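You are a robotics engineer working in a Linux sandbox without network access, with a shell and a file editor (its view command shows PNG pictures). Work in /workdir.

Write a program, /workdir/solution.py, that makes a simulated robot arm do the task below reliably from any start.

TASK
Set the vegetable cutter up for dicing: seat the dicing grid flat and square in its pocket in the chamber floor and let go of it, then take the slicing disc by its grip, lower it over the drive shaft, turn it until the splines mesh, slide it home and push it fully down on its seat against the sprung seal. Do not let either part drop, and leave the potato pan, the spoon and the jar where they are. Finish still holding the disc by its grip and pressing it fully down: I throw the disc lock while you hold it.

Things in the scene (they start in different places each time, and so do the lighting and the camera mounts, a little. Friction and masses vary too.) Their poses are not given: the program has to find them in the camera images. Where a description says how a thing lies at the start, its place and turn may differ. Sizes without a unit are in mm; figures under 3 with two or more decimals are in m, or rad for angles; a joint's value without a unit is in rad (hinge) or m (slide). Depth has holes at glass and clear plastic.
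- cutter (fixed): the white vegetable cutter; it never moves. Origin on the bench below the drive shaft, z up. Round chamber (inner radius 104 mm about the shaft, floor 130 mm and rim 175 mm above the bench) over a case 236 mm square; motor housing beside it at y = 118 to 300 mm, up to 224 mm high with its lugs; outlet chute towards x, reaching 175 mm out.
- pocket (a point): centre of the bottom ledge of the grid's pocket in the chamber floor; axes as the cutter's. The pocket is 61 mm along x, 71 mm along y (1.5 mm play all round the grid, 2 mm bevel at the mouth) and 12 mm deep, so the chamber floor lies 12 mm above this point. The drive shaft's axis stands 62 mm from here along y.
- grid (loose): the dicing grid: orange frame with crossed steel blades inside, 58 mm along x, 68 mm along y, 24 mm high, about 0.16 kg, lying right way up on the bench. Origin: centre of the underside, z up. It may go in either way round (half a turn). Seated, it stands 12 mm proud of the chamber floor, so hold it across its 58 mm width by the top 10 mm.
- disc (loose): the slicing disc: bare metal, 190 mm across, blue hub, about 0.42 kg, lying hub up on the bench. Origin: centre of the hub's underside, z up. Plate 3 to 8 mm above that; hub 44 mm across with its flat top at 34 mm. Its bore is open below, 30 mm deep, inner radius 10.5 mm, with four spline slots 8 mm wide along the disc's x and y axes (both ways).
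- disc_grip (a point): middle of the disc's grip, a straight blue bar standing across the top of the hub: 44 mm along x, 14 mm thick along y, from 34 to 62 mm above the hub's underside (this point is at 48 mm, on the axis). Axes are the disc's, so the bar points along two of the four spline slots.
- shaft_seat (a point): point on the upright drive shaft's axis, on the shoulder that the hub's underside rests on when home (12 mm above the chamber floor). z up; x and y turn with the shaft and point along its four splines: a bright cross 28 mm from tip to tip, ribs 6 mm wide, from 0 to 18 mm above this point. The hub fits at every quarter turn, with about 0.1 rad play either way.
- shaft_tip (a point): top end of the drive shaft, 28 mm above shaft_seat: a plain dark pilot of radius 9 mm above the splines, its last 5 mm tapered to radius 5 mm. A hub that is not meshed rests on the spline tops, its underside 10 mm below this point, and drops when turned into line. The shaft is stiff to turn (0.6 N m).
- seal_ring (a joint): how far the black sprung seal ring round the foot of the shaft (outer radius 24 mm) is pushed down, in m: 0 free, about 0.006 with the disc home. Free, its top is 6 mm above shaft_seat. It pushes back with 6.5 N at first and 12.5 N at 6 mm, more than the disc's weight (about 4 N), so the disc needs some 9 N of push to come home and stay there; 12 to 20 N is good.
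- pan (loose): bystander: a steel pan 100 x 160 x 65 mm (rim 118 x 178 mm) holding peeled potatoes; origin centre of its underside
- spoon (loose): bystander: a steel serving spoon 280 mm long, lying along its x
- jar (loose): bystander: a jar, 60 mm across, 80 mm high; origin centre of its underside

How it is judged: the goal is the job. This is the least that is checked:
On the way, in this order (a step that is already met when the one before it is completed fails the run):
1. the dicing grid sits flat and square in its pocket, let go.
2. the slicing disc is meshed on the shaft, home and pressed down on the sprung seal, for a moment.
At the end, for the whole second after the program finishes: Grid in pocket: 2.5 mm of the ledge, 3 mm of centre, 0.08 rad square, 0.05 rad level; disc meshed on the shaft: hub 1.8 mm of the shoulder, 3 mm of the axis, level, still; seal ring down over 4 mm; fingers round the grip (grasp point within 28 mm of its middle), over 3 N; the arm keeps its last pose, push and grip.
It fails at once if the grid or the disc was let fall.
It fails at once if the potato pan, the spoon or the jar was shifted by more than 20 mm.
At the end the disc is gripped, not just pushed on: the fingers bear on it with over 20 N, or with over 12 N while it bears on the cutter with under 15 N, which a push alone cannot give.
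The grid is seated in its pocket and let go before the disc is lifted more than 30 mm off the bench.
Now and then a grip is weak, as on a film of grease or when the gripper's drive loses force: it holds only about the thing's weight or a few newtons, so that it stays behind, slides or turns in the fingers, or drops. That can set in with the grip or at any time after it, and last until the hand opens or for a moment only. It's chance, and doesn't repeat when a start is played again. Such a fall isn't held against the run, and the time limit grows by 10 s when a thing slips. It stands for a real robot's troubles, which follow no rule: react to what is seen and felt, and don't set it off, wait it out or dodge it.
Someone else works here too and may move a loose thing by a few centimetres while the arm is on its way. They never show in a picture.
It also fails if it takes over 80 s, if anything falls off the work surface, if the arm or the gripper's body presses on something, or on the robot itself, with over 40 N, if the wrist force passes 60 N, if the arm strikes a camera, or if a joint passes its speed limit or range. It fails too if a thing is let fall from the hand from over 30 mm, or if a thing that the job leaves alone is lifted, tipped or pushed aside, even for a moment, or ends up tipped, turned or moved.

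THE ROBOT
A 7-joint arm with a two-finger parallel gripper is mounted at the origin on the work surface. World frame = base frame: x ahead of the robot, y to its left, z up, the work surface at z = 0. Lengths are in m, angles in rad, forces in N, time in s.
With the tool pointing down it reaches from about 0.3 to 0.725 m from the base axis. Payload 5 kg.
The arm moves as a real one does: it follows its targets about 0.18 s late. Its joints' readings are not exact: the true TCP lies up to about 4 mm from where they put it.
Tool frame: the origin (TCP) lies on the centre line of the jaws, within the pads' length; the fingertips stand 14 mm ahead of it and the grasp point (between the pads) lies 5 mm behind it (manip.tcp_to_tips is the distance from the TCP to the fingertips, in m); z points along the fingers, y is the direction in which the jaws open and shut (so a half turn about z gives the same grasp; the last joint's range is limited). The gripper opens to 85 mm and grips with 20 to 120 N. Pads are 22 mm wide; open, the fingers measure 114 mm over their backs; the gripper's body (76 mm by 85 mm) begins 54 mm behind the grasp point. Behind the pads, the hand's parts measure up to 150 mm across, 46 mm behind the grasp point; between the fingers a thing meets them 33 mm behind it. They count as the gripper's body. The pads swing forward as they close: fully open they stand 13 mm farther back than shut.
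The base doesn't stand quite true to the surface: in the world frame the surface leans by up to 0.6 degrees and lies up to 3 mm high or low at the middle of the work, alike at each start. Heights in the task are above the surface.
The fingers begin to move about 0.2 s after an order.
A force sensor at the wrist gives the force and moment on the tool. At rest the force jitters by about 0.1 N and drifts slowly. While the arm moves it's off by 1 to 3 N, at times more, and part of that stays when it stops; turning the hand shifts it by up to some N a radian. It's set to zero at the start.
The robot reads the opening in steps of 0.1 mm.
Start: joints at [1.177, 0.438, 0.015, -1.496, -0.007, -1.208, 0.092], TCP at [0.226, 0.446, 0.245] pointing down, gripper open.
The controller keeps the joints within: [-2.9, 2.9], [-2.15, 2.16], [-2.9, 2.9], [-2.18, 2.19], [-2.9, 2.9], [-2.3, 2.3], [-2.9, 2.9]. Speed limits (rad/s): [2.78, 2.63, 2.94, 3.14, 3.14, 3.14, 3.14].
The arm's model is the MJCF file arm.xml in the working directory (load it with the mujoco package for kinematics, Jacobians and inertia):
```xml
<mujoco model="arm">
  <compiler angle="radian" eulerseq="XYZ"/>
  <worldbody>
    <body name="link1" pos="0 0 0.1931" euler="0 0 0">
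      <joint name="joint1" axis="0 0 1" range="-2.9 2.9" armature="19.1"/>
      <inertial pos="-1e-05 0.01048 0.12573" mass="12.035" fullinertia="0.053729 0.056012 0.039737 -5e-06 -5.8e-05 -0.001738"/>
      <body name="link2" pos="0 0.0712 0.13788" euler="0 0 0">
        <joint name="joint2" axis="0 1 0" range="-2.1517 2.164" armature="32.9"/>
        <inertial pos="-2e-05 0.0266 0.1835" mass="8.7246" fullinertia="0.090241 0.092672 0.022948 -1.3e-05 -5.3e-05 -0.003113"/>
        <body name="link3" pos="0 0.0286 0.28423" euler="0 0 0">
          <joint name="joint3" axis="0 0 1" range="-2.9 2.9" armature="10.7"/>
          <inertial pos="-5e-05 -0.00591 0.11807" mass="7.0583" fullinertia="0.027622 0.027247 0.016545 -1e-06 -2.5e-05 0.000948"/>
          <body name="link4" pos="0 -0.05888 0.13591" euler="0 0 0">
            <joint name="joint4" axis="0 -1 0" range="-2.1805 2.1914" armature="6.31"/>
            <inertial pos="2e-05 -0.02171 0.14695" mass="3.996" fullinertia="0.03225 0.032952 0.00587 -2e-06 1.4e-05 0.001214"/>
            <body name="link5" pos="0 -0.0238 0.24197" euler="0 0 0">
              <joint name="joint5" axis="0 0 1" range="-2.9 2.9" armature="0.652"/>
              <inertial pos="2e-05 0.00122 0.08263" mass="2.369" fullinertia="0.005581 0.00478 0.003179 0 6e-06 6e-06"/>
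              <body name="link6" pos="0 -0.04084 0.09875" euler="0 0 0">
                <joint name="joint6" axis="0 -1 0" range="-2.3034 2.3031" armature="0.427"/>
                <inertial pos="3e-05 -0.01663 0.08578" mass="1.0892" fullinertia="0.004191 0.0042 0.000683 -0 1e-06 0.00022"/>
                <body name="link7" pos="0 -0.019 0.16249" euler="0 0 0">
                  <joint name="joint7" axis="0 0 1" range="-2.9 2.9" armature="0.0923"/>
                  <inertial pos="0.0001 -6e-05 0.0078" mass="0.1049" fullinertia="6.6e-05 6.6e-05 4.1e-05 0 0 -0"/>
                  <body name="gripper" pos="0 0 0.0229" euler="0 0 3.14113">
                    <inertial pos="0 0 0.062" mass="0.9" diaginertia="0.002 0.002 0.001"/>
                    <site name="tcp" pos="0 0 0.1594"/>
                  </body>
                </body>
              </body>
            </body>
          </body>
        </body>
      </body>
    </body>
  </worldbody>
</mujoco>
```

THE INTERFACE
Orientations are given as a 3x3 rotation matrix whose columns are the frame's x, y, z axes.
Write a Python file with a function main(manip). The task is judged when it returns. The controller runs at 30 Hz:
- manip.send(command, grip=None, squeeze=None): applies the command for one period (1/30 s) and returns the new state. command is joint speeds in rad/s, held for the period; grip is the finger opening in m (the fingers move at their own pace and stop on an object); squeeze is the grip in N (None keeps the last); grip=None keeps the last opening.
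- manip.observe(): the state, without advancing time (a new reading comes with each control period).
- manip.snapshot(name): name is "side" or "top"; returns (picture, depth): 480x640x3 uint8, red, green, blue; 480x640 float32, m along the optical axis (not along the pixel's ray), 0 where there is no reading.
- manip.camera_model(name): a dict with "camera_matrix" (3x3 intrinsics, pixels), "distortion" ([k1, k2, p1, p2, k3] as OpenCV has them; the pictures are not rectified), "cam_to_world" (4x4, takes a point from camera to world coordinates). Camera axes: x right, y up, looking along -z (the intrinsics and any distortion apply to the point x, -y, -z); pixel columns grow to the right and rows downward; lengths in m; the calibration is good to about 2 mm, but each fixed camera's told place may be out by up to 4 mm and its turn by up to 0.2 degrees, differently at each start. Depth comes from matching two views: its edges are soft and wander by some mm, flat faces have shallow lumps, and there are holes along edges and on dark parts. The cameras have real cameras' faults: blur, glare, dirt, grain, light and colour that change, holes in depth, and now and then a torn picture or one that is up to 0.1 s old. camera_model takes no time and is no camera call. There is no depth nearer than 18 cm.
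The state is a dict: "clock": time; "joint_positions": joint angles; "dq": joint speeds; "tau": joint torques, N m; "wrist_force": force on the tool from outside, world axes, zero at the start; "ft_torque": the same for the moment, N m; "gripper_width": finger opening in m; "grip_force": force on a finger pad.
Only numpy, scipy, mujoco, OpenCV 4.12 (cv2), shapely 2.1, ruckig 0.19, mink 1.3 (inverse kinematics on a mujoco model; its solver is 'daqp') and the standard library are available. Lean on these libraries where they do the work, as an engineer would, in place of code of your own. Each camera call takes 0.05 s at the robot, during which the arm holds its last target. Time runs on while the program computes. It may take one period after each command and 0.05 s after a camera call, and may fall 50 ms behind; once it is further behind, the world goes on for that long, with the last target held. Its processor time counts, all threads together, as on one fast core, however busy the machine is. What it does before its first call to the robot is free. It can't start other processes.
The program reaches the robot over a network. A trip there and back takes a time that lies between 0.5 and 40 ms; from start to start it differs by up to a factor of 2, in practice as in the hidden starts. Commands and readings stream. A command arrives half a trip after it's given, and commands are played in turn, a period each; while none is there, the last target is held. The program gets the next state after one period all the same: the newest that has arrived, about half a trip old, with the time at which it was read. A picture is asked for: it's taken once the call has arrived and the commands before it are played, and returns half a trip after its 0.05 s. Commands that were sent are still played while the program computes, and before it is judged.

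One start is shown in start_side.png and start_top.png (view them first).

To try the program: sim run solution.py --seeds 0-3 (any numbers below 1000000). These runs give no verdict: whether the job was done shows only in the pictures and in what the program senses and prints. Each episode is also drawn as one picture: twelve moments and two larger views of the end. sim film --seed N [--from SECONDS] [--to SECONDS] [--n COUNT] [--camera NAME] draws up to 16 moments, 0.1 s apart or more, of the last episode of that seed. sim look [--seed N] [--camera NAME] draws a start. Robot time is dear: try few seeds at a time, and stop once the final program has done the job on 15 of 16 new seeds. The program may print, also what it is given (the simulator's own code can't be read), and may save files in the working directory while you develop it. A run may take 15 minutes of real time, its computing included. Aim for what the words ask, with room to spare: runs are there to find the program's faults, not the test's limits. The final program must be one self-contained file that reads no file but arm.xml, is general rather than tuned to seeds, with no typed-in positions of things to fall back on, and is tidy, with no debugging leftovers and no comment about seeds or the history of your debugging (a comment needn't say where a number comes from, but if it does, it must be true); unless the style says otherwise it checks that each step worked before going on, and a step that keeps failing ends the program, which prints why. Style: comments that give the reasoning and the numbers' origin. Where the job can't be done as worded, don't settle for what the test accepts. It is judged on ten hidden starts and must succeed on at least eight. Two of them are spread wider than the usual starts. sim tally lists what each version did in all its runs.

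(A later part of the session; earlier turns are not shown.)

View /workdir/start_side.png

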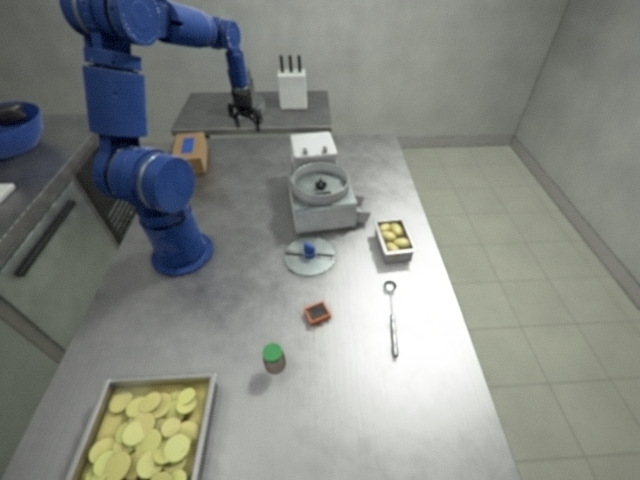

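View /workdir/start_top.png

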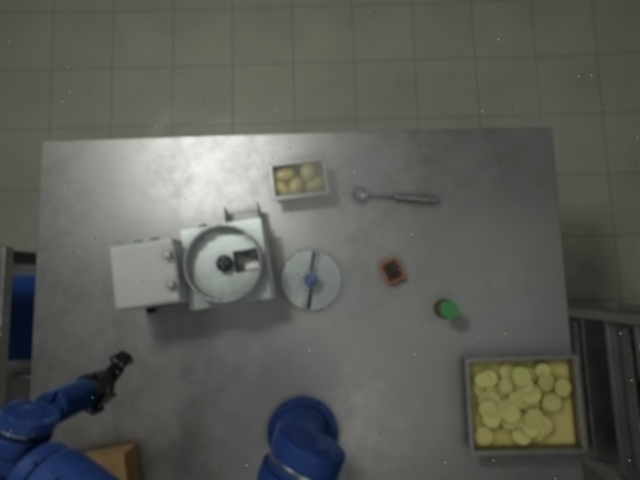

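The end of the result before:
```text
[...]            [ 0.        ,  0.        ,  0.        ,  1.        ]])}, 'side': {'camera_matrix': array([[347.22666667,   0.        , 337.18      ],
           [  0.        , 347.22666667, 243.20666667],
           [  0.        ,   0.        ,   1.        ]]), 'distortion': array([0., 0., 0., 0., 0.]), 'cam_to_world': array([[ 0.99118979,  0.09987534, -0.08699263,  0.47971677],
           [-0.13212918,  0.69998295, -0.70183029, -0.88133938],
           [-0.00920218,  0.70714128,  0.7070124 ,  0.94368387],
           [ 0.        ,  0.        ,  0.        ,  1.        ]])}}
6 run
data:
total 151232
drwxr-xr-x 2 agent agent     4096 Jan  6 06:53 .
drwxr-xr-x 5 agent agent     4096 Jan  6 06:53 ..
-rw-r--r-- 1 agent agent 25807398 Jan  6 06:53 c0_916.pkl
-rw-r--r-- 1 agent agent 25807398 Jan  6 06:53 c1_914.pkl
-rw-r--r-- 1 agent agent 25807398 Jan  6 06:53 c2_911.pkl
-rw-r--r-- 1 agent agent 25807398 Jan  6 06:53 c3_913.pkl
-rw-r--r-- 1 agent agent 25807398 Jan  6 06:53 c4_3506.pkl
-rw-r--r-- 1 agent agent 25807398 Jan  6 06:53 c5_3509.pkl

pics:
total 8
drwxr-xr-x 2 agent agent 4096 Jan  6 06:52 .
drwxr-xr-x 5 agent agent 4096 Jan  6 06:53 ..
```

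```bash
cd /workdir; python -c "import matplotlib; print(matplotlib.__version__)"; cat > dev/common.py <<'E'
import numpy as np, pickle, glob, cv2
def load(k): return pickle.load(open(glob.glob('/workdir/data/c%d_*.pkl'%k)[0],'rb'))
def rays(c):
    u,v=np.meshgrid(np.arange(640.),np.arange(480.))
    n=cv2.undistortPoints(np.stack([u,v],-1).reshape(-1,1,2),c['camera_matrix'],c['distortion']).reshape(480,640,2)
    return np.stack([n[...,0],-n[...,1],-np.ones((480,640))],-1)@c['cam_to_world'][:3,:3].T
def proj(c,P):
    T=c['cam_to_world'];p=(P-T[:3,3])@T[:3,:3];x=p[...,0]/-p[...,2];y=p[...,1]/p[...,2]
    r=x*x+y*y;k=c['distortion'];f=1+k[0]*r+k[1]*r*r;K=c['camera_matrix']
    return np.stack([K[0,0]*x*f+K[0,2],K[1,1]*y*f+K[1,2]],-1)
E
cat > dev/v1.py <<'E'
from common import *
rows=[]
for k in range(6):
    d=load(k);c=d['cam']['top']
    im=np.mean([a for a,b in d['top']],0).astype(np.uint8)
    D=np.array([b for a,b in d['top']]);D[D==0]=np.nan;D=np.nanmedian(D,0)
    P=c['cam_to_world'][:3,3]+rays(c)*D[...,None]
    h=cv2.applyColorMap(np.clip(np.nan_to_num(P[...,2]+.02)/.26*255,0,255).astype(np.uint8),cv2.COLORMAP_TURBO)
    s=np.mean([a for a,b in d['side']],0).astype(np.uint8)
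    rows.append(np.hstack([im[100:400,:,::-1],h[100:400],s[100:400,:,::-1]]))
cv2.imwrite('../pics/a.png',np.vstack(rows))
E
cd dev; python -W ignore v1.py
```

View /workdir/pics/a.png

```text
Traceback (most recent call last):
  File "<string>", line 1, in <module>
    import matplotlib; print(matplotlib.__version__)
    ^^^^^^^^^^^^^^^^^
ModuleNotFoundError: No module named 'matplotlib'
```

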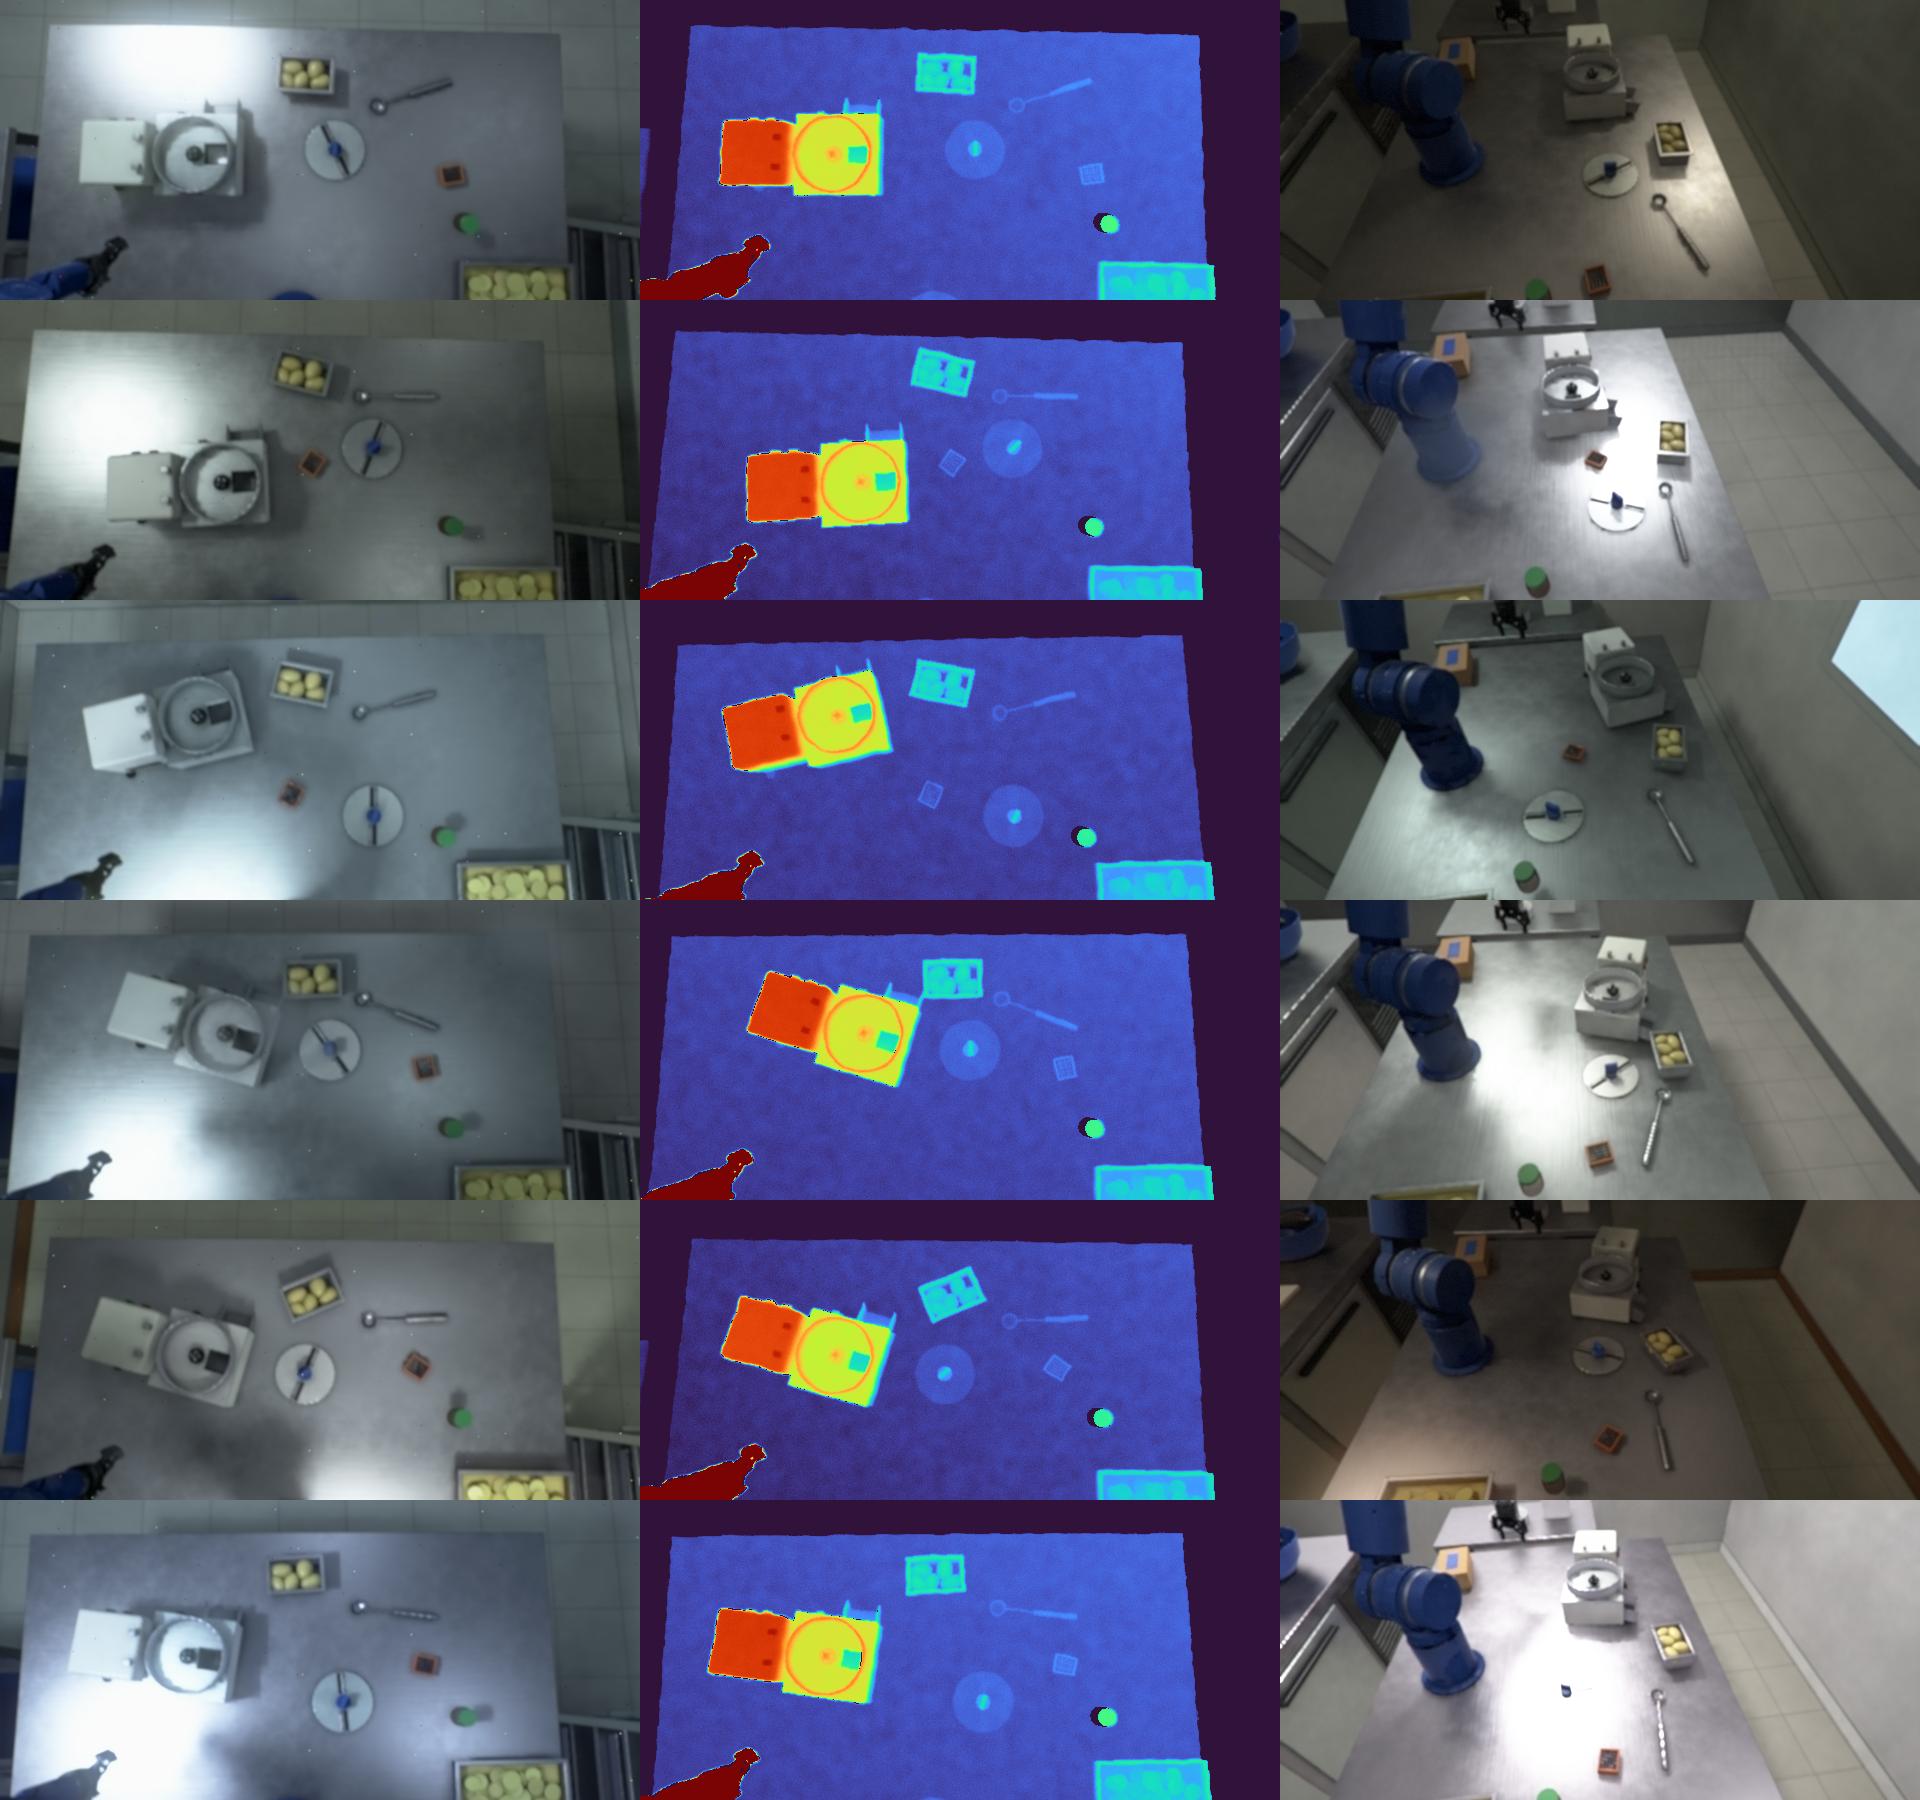

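```bash
cd /workdir/dev; cat > v2.py <<'E'
from common import *
px={0:[(193,153),(334,150),(452,174)],1:[(221,182),(372,147),(312,162)],2:[(197,115),(373,215),(291,193)],3:[(224,132),(330,149),(425,167)],4:[(195,156),(305,173),(416,166)],5:[(186,155),(343,201),(425,164)]}
rows=[]
for k in range(6):
    d=load(k);c=d['cam']['top']
    im=np.mean([a for a,b in d['top']],0).astype(np.uint8)
    D=np.array([b for a,b in d['top']]);D[D==0]=np.nan;D=np.nanmean(D,0)
    P=c['cam_to_world'][:3,3]+rays(c)*D[...,None]
    row=[]
    for (u,v),r,lo,hi in zip(px[k],(50,36,20),(.09,-.01,-.01),(.19,.07,.035)):
        v+=100
        z=P[v-r:v+r,u-r:u+r,2]
        h=cv2.applyColorMap(np.clip(np.nan_to_num((z-lo)/(hi-lo))*255,0,255).astype(np.uint8),cv2.COLORMAP_TURBO)
        row+=[cv2.resize(im[v-r:v+r,u-r:u+r,::-1],(320,320),interpolation=cv2.INTER_CUBIC),cv2.resize(h,(320,320),interpolation=cv2.INTER_NEAREST)]
        print(k,P[v,u].round(3))
    rows.append(np.hstack(row))
cv2.imwrite('../pics/a.png',np.vstack(rows))
E
python -W ignore v2.py
```

View /workdir/pics/a.png

```text
0 [0.516 0.285 0.168]
0 [ 0.542 -0.113  0.061]
0 [ 0.479 -0.487  0.017]
1 [0.459 0.178 0.167]
1 [ 0.577 -0.257  0.059]
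1 [ 0.532 -0.074  0.009]
2 [0.655 0.264 0.167]
2 [ 0.361 -0.241  0.041]
2 [0.433 0.009 0.005]
3 [0.602 0.168 0.17 ]
3 [ 0.565 -0.127  0.062]
3 [ 0.513 -0.423  0.013]
4 [0.532 0.275 0.16 ]
4 [ 0.495 -0.033  0.056]
4 [ 0.524 -0.382  0.01 ]
5 [0.531 0.278 0.17 ]
5 [ 0.398 -0.16   0.065]
5 [ 0.508 -0.424  0.015]
```

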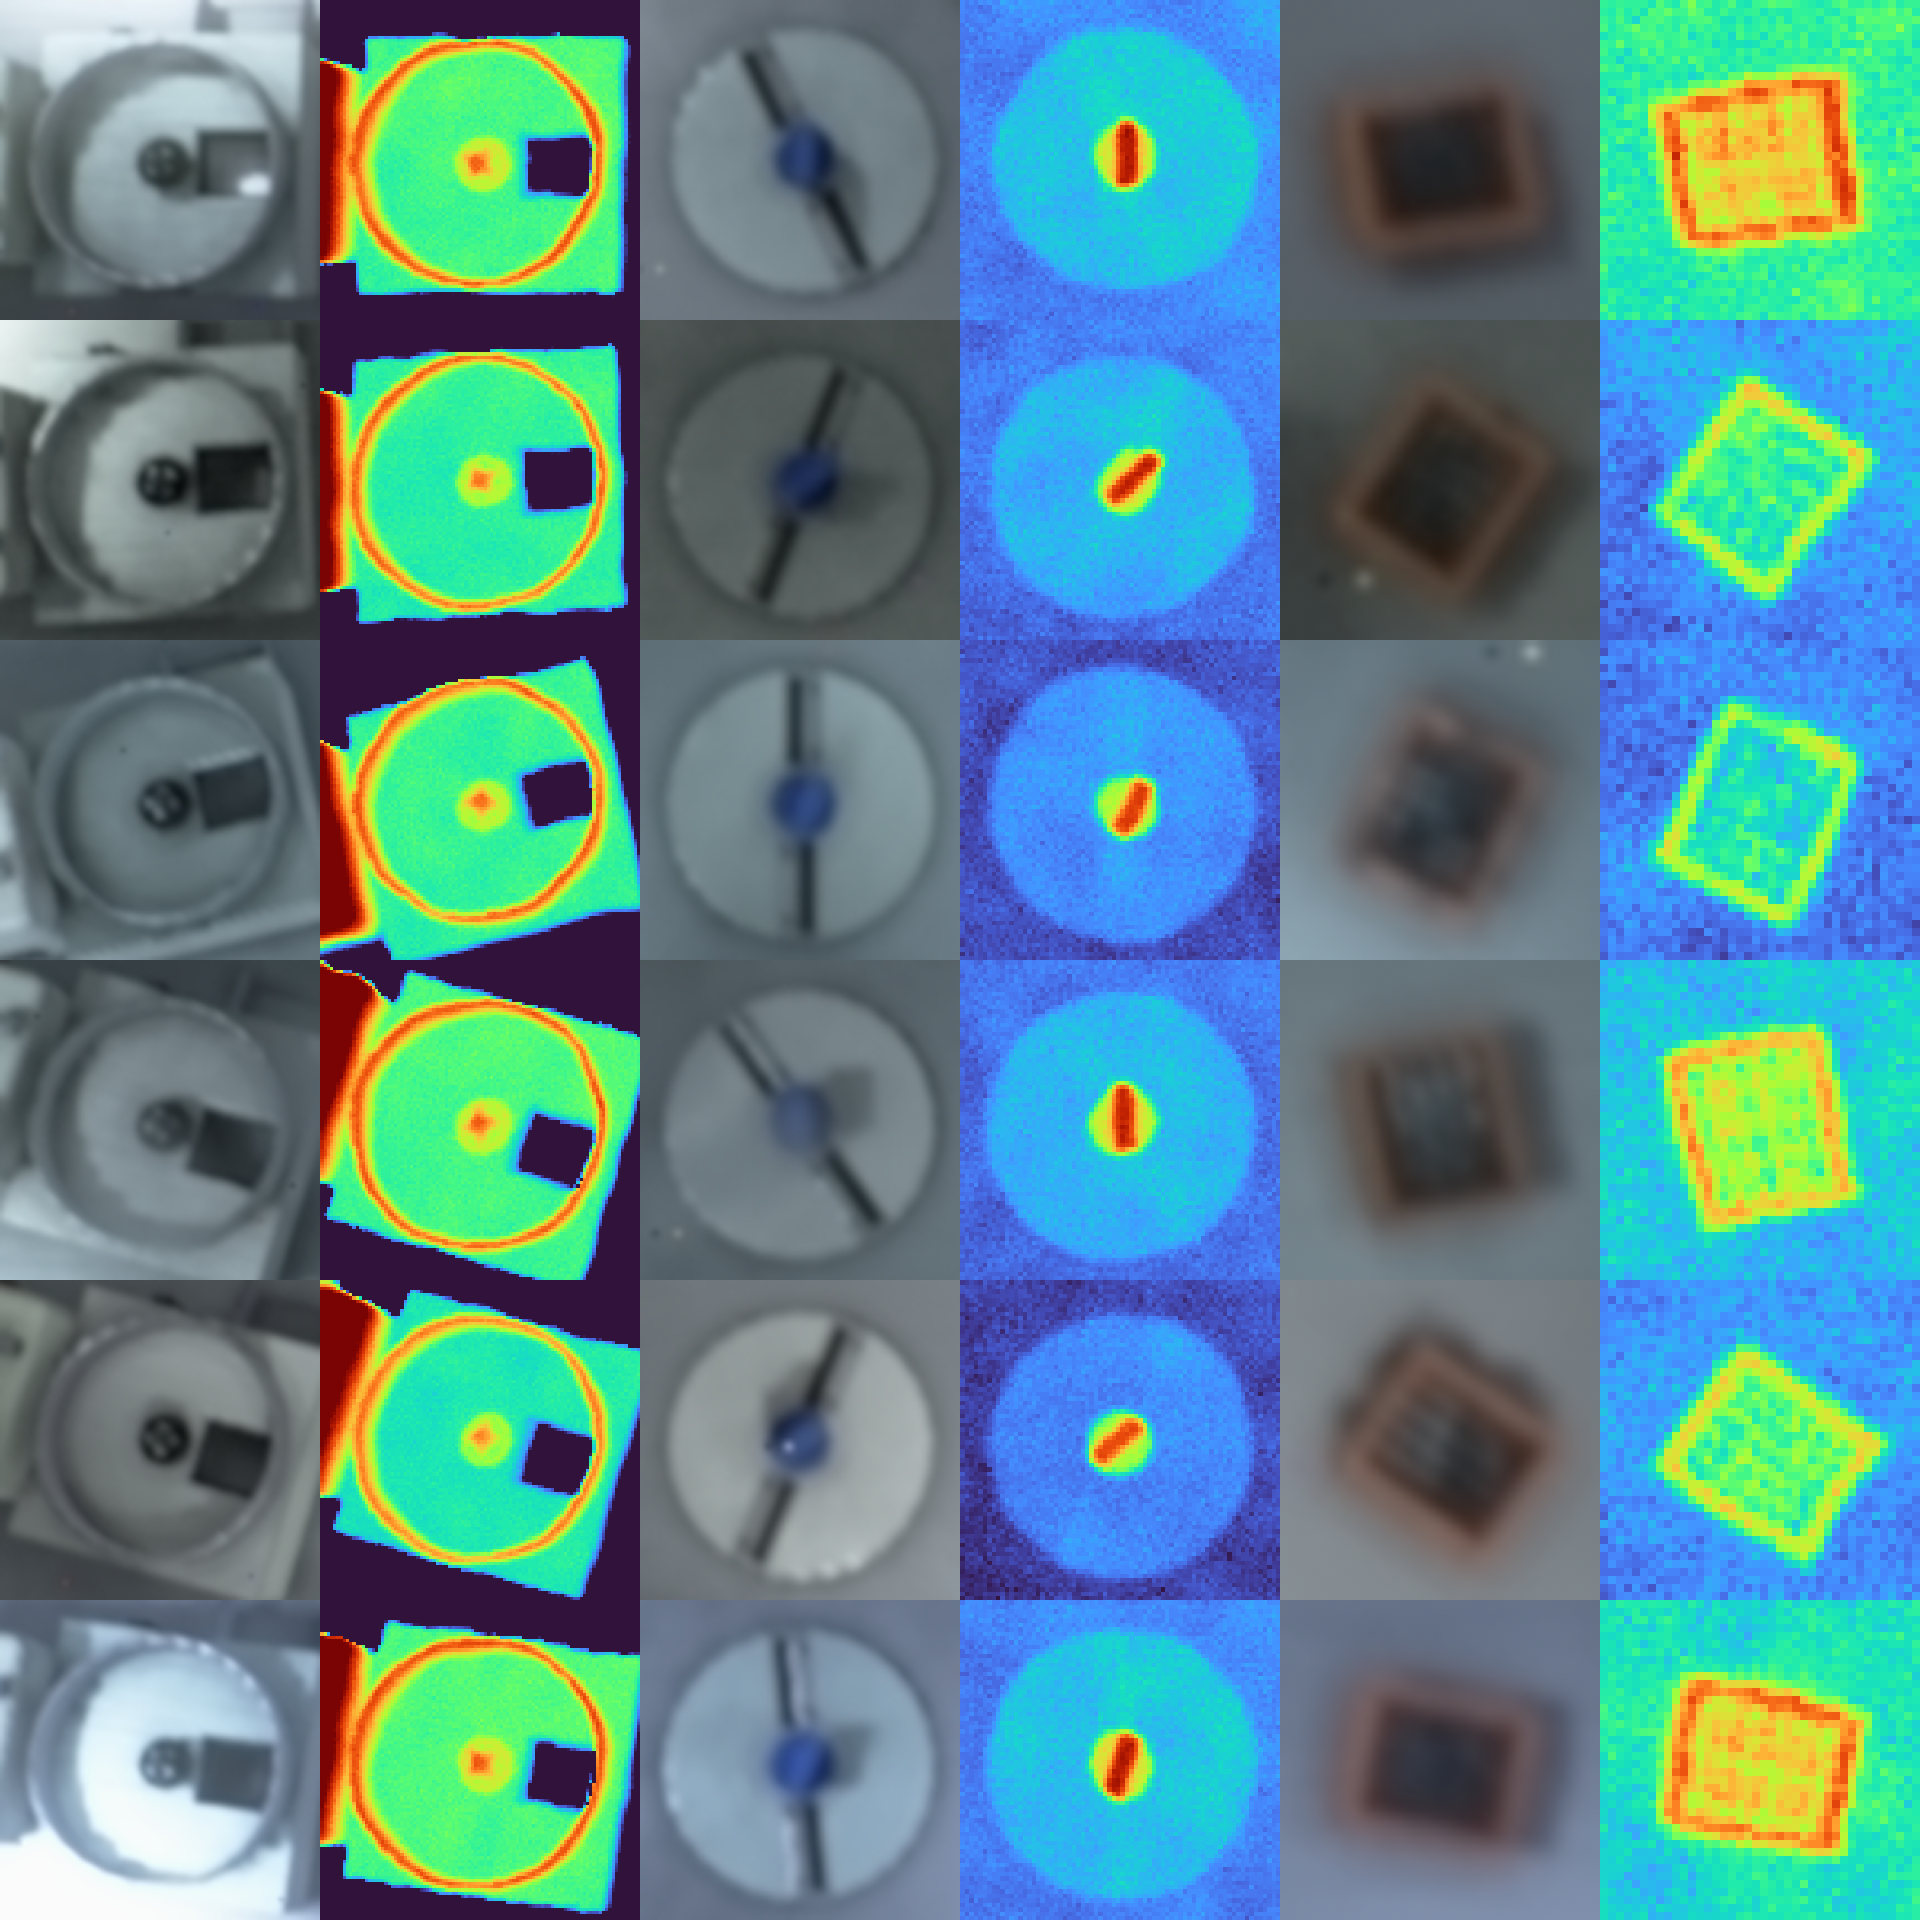

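```bash
cd /workdir/dev; cat > v3.py <<'E'
from common import *
rows=[]
for k in range(6):
    d=load(k);row=[]
    for n in('top','side'):
        c=d['cam'][n]
        im=np.median([a for a,b in d[n][:3]],0).astype(np.float32)
        Ds=np.array([b for a,b in d[n]]);Dn=np.where(Ds==0,np.nan,Ds)
        D=np.median(Ds[:3],0)
        P=c['cam_to_world'][:3,3]+rays(c)*D[...,None]
        m=(D>0)&(abs(P[...,2])<.015)&(P[...,0]>.2)&(P[...,0]<.8)&(abs(P[...,1])<.55)
        A=np.c_[P[m][:,:2]-[.5,0],np.ones(m.sum())];z=P[m][:,2]
        co=np.linalg.lstsq(A,z,rcond=None)[0]
        print(k,n,'plane',(co*1000).round(1),'res',(z-A@co).std().round(4),'temporal',np.nanmedian(np.nanstd(Dn,0)[m]).round(4),'holes',(Ds==0).mean().round(3),'col',np.median(im[m],0))
        w=np.median(im[m&(im.max(2)<240)],0); im2=cv2.GaussianBlur(im/w*w.mean(),(0,0),1)
        o=(im2[...,0]-im2[...,1])/(im2.sum(2)/3+10); b=(im2[...,2]-im2[...,0])/(im2.sum(2)/3+10)
        g=np.dstack([b*600,0*o+im2[...,1]*.3,o*900]).clip(0,255).astype(np.uint8)
        if n=='top':row.append(g[100:400])
        else:
            row.append(g[130:430])
            row.append(cv2.applyColorMap(np.clip((P[...,2]+.02)/.2*255*(D>0),0,255).astype(np.uint8),cv2.COLORMAP_TURBO)[130:430])
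    rows.append(np.hstack(row))
cv2.imwrite('../pics/a.png',np.vstack(rows))
E
python -W ignore v3.py; python -c "
import mink,inspect;print(inspect.signature(mink.solve_ik),inspect.signature(mink.FrameTask),inspect.signature(mink.ConfigurationLimit),inspect.signature(mink.PostureTask))"
```

View /workdir/pics/a.png

```text
0 top plane [ 8.9 -8.6  2.9] res 0.0028 temporal 0.0024 holes 0.024 col [ 92. 102. 110.]
0 side plane [ 9.8 -9.3 -4.5] res 0.0034 temporal 0.0028 holes 0.078 col [81. 77. 69.]
1 top plane [11.9 -7.3 -1. ] res 0.0031 temporal 0.0025 holes 0.026 col [82. 90. 89.]
1 side plane [14.4 -4.7 -0.8] res 0.0033 temporal 0.0029 holes 0.091 col [155. 158. 163.]
2 top plane [ 6.8 -3.4 -1.9] res 0.0032 temporal 0.0024 holes 0.021 col [108. 126. 135.]
2 side plane [ 4.3 -6.9 -3.2] res 0.0034 temporal 0.0029 holes 0.067 col [82. 91. 88.]
3 top plane [11.3 -5.5  0.5] res 0.003 temporal 0.0024 holes 0.022 col [ 93. 106. 112.]
3 side plane [ 6.5 -4.1  0.6] res 0.0031 temporal 0.0028 holes 0.087 col [172. 178. 171.]
4 top plane [ 8.1 -7.2 -3.7] res 0.0033 temporal 0.0025 holes 0.022 col [112. 119. 123.]
4 side plane [ 7.7 -3.5  4.9] res 0.0027 temporal 0.0029 holes 0.094 col [69. 62. 56.]
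5 top plane [ 7.2 -6.6  3.4] res 0.0028 temporal 0.0024 holes 0.022 col [108. 122. 145.]
5 side plane [ 7.6 -4.2  3.8] res 0.003 temporal 0.0028 holes 0.077 col [233. 229. 235.]
(configuration: mink.configuration.Configuration, tasks: Sequence[mink.tasks.task.BaseTask], dt: float, solver: str, damping: float = 1e-12, safety_break: bool = False, limits: Optional[Sequence[mink.limits.limit.Limit]] = None, constraints: Optional[Sequence[mink.tasks.task.Task]] = None, **kwargs) -> numpy.ndarray (frame_name: 'str | int', frame_type: 'str', position_cost: 'npt.ArrayLike', orientation_cost: 'npt.ArrayLike', gain: 'float' = 1.0, lm_damping: 'float' = 0.0) (model: mujoco._structs.MjModel, gain: float = 0.95, min_distance_from_limits: float = 0.0) (model: 'mujoco.MjModel', cost: 'npt.ArrayLike', gain: 'float' = 1.0, lm_damping: 'float' = 0.0)
```

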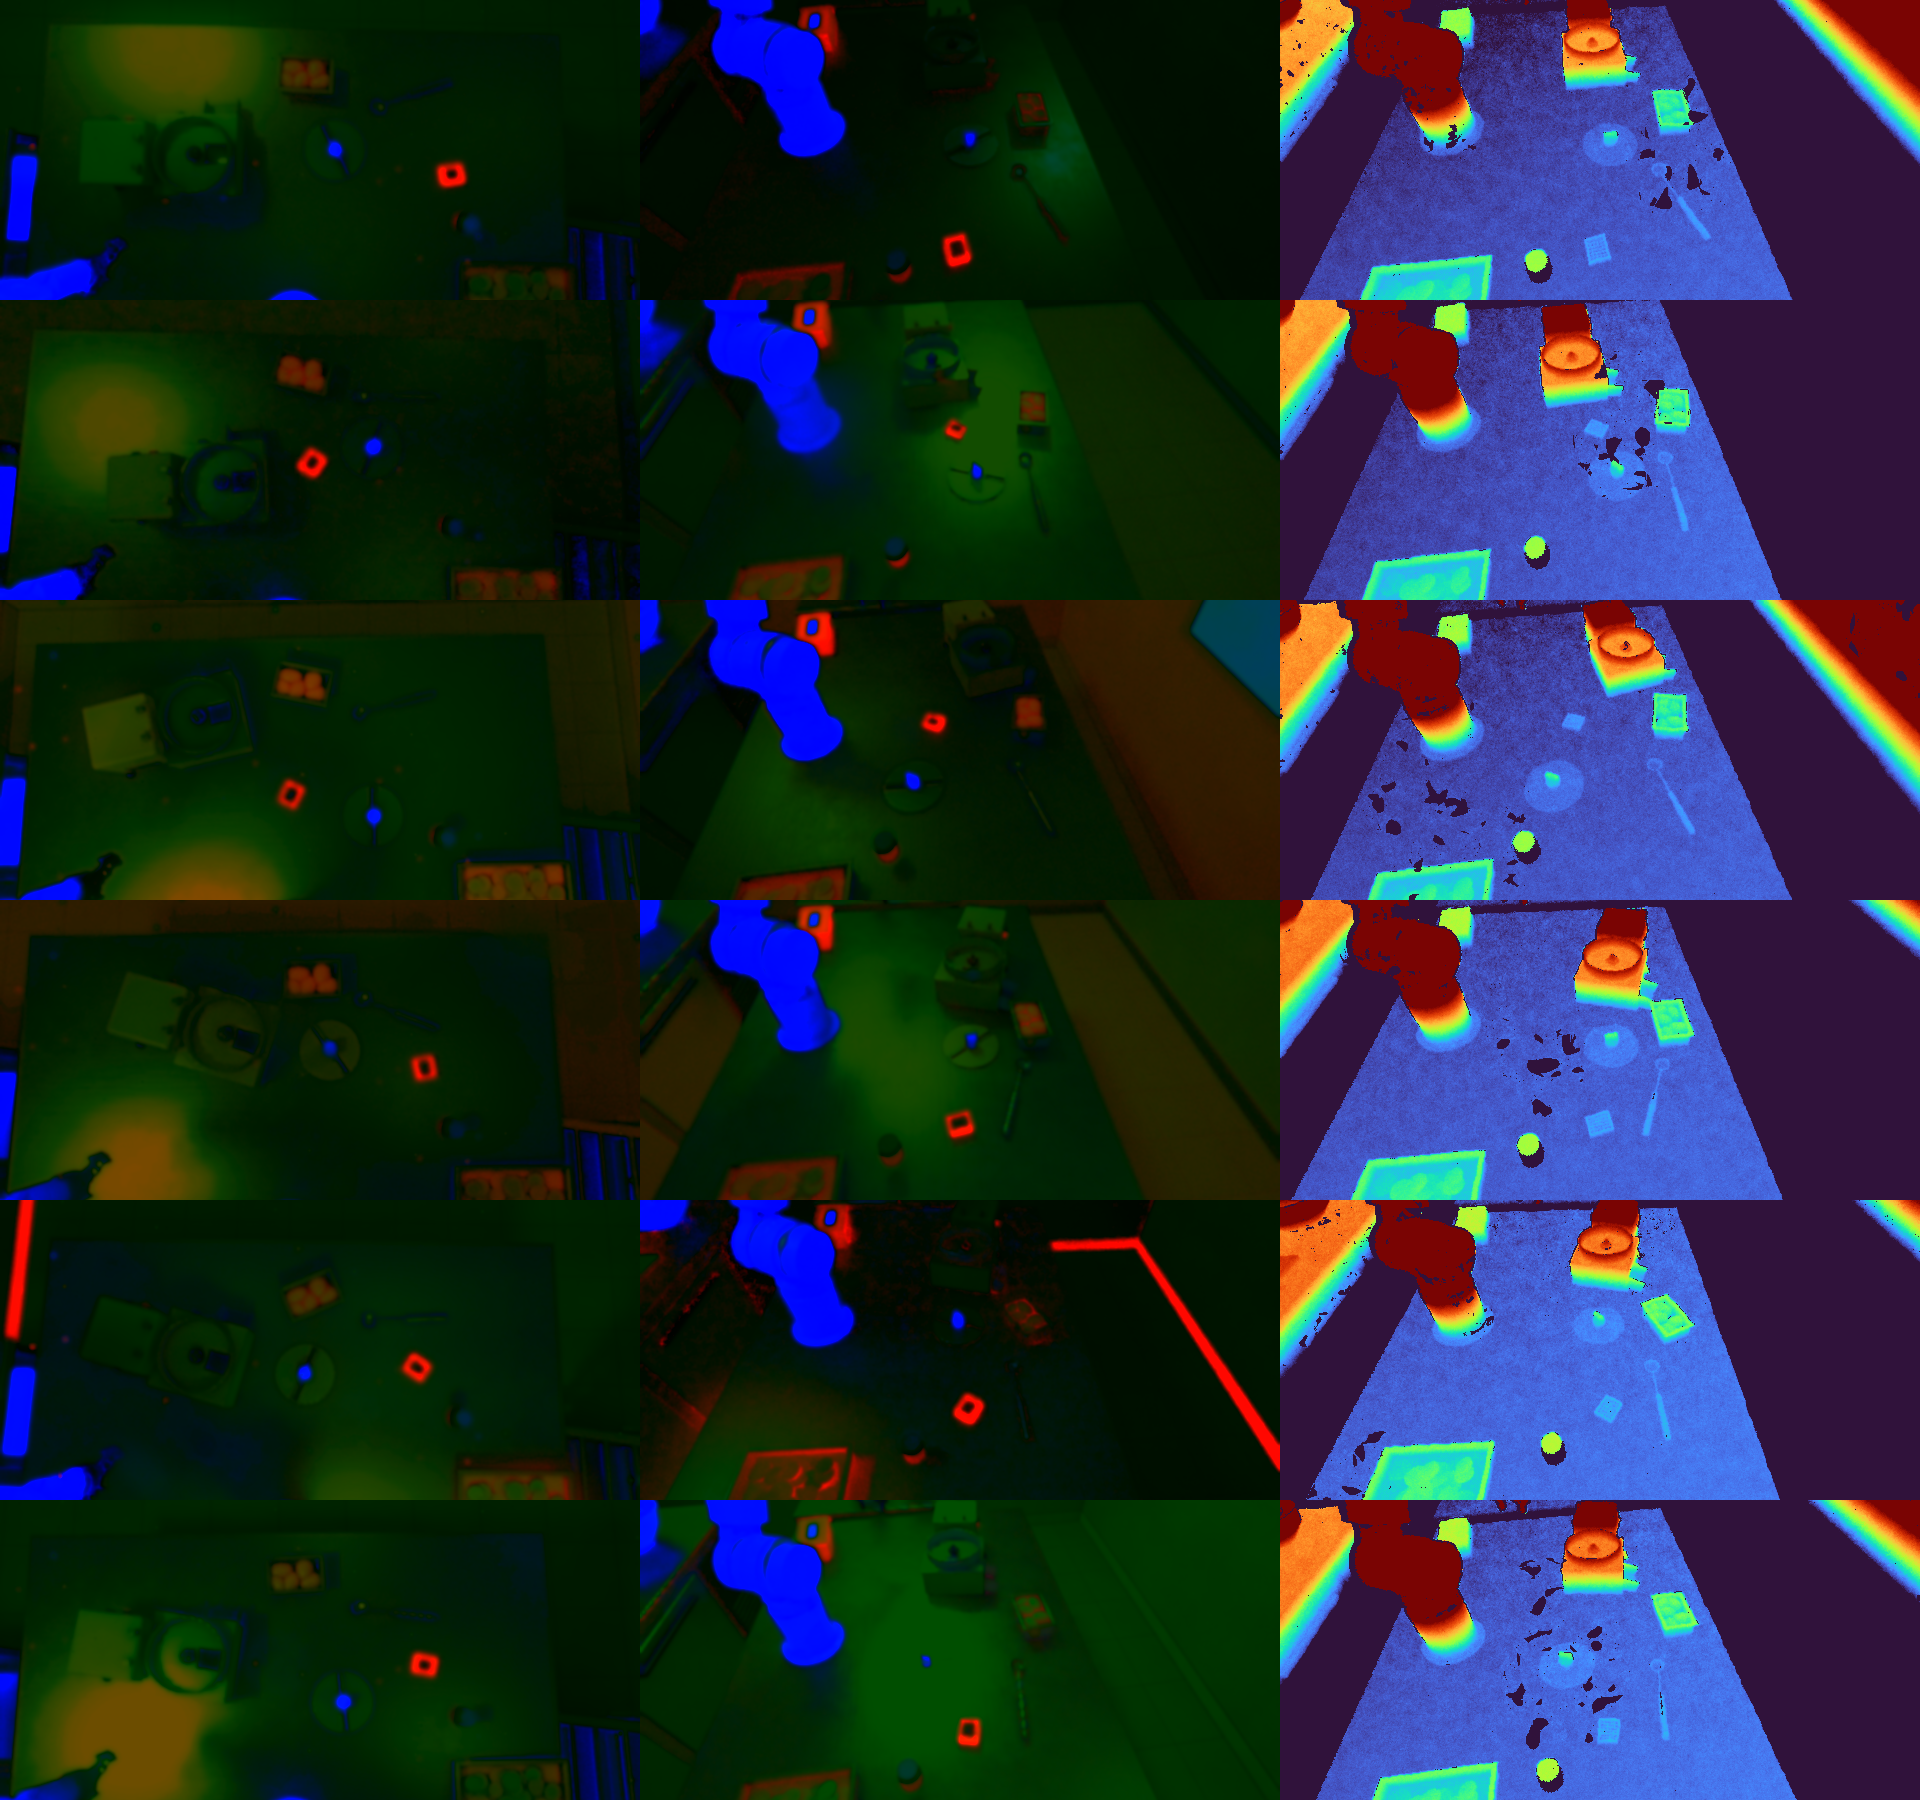

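```bash
cd /workdir/dev; cat > exp1.py <<'E'
import numpy as np, pickle, mujoco, mink, ruckig, time
from scipy.spatial.transform import Rotation as Rot
DT=1/30
DOWN=np.diag([1.,-1,-1])
def main(manip):
    m=mujoco.MjModel.from_xml_path('arm.xml'); m.jnt_range[3,1]=-0.2
    cfg=mink.Configuration(m); meas=mink.Configuration(m)
    task=mink.FrameTask('tcp','site',1.0,0.1); post=mink.PostureTask(m,[0,0,.05,0,0,0,0]); post.set_target(np.zeros(7))
    lim=[mink.ConfigurationLimit(m,min_distance_from_limits=.03)]
    s=manip.observe(); cfg.update(s['joint_positions'])
    T=cfg.get_transform_frame_to_world('tcp','site');R=T.rotation().as_matrix();print(R,T.translation())
    cur=np.r_[T.translation(),np.arctan2(R[1,0],R[0,0])]
    log=[];st={'tag':'','s':s}
    def step(p,**k):
        q0=cfg.q.copy()
        task.set_target(mink.SE3.from_rotation_and_translation(mink.SO3.from_matrix(Rot.from_euler('z',p[3]).as_matrix()@DOWN),p[:3]))
        for _ in range(2): cfg.integrate_inplace(mink.solve_ik(cfg,[task,post],DT,'daqp',1e-6,limits=lim),DT)
        v=(cfg.q-q0)/DT; v/=max(1,abs(v).max()/1.8); cfg.update(q0+v*DT)
        s=manip.send(v,**k); meas.update(s['joint_positions']); cur[:]=p; st['s']=s
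        log.append(dict(s,tag=st['tag'],cmd=p.copy(),qc=cfg.q.copy(),tcp=meas.get_transform_frame_to_world('tcp','site').translation().copy()))
        return s
    def go(p,T):
        a=cur.copy();n=int(T*30)
        for i in range(1,n+1):
            u=i/n;step(a+(np.array(p)-a)*u**3*(10-15*u+6*u*u))
    def wait(T,**k):
        for i in range(int(T*30)): step(cur.copy(),**k)
    def touch(d,v,F):
        f0=np.mean([l['wrist_force'] for l in log[-5:]],0);d=np.array(d,float)
        for i in range(400):
            s=step(cur+np.r_[d*v*DT,0])
            if -(s['wrist_force']-f0)@d>F:break
    y=cur[3]
    st['tag']='hold';wait(.3)
    st['tag']='close';wait(1.5,grip=0.0,squeeze=40)
    st['tag']='open';wait(1.2,grip=0.085)
    st['tag']='transit';go([.42,0.1,.3,y-1],2.0);go([.42,-.27,.2,y-1.5],1.5);wait(.7)
    st['tag']='down';go([.42,-.3,.025,y-1.5],1.3);wait(.7)
    st['tag']='touch';touch([0,0,-1],.008,5);wait(1.)
    st['tag']='stairs'
    for i in range(4):
        go(cur+[0,0,.0005,0],.1);wait(.5)
    go(cur+[0,0,.01,0],.4);wait(.5)
    st['tag']='touch2';touch([0,0,-1],.015,4);go(cur+[0,0,.01,0],.4);wait(.5)
    st['tag']='up';go([.42,-.3,.25,y-1.5],1.2)
    go([.53,.1,.25,y-1.5],1.8);go([.53,.125,.115,y-1.5],1.2);wait(.7)
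    st['tag']='close2';wait(1.2,grip=0.0)
    st['tag']='side';touch([0,1,0],.01,5);wait(1.)
    st['tag']='stairs2'
    for i in range(4):
        go(cur+[0,-.0007,0,0],.1);wait(.5)
    go(cur+[0,-.02,0,0],.5);wait(.5)
    pickle.dump(log,open('/workdir/data/exp1.pkl','wb'))
E
sed -i 's/go(\[.53,.1,.25,y-1.5\],1.8);go(\[.53,.125,.115,y-1.5\],1.2);wait(.7)/wait(1,grip=0.0);go([.50,.125,.25,y-1.5],1.8);go([.50,.135,.128,y-1.5],1.2);wait(.7)/' exp1.py
cd ..; sim run dev/exp1.py --seeds 0; cat > dev/p1.py <<'E'
import pickle,numpy as np
np.set_printoptions(suppress=True,linewidth=200,precision=2)
L=pickle.load(open('/workdir/data/exp1.pkl','rb'))
for i,l in enumerate(L):
    t=l['tag']
    k=2 if t in('touch2',) else 3 if t in('close','open','touch','side') else 6
    if t=='close2':continue
    if i%k==0 or abs(l['wrist_force']).max()>4 and t in('touch','touch2','side'):print('%.2f'%l['clock'],t,(l['cmd'][:3]*1e3).round(1),((l['tcp']-l['cmd'][:3])*1e3).round(2),l['wrist_force'].round(1),l['ft_torque'].round(2),'%.1f %.0f'%(l['gripper_width']*1e3,l['grip_force']))
E
python dev/p1.py
```

```text
seed 0: stopped at 17.87 s: the force at the wrist passed 60 N (17.87 s)
  peaks (forces smoothed over 0.04 s; joint_speed as a share of its limit): {'wrist_N': 61.63, 'joint_speed': 0.38}
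  printed:
    [[ 4.51750988e-01  8.92143850e-01 -6.28595387e-04]
     [ 8.92143036e-01 -4.51751425e-01 -1.20539104e-03]
     [-1.35935107e-03 -1.62604031e-05 -9.99999076e-01]] [0.22569423 0.44574232 0.24478446]
seed 0 drawn, picture: /workdir/pics/film_7_0.png
1 run
Traceback (most recent call last):
  File "/workdir/dev/p1.py", line 3, in <module>
    L=pickle.load(open('/workdir/data/exp1.pkl','rb'))
                  ~~~~^^^^^^^^^^^^^^^^^^^^^^^^^^^^^^^
FileNotFoundError: [Errno 2] No such file or directory: '/workdir/data/exp1.pkl'
```

View /workdir/pics/film_7_0.png

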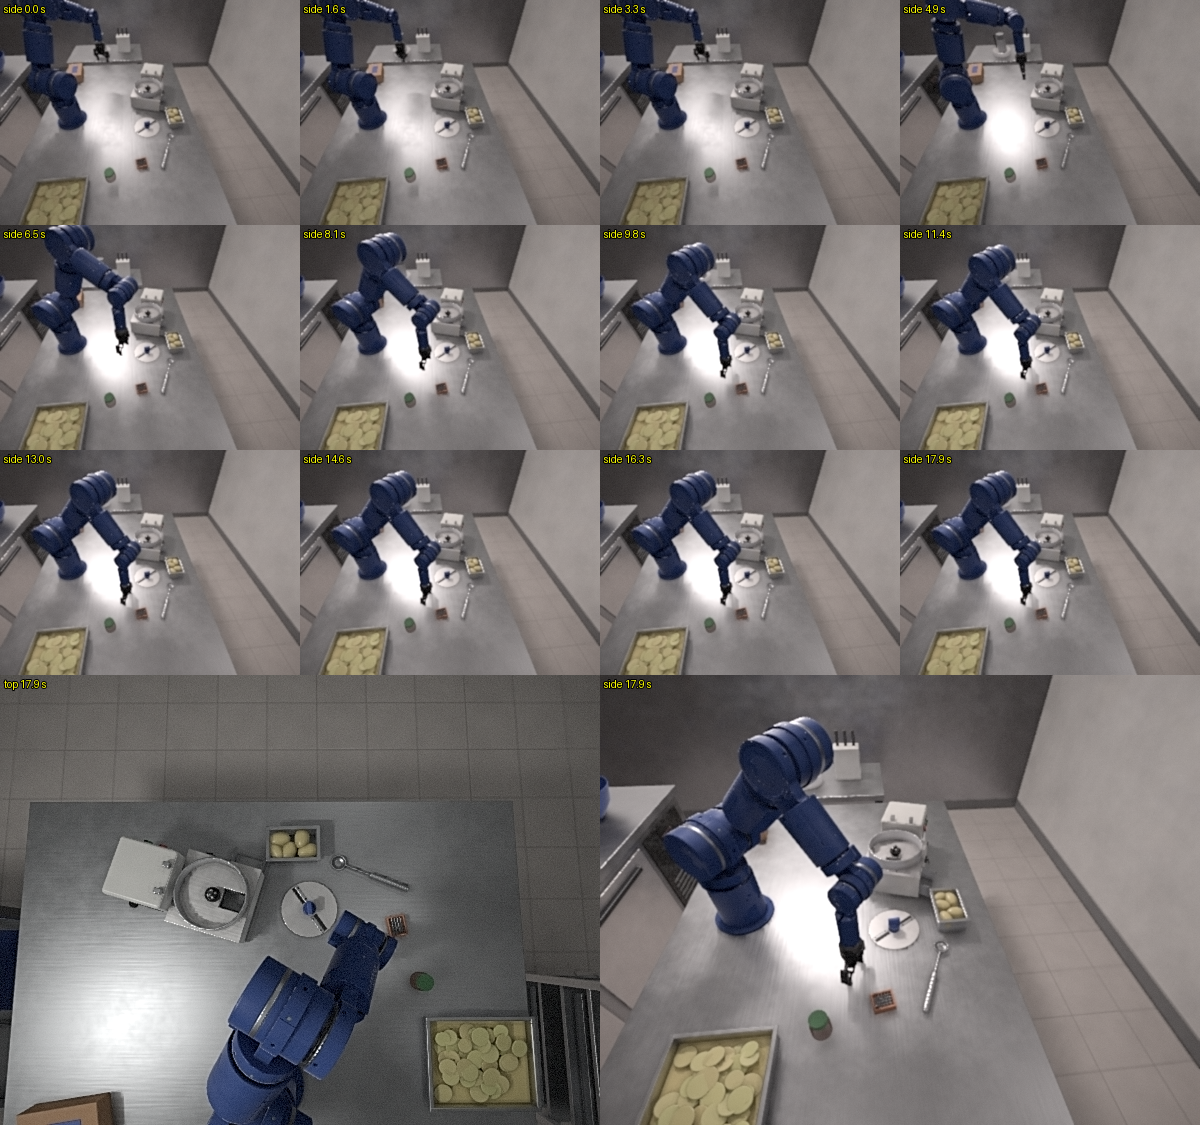

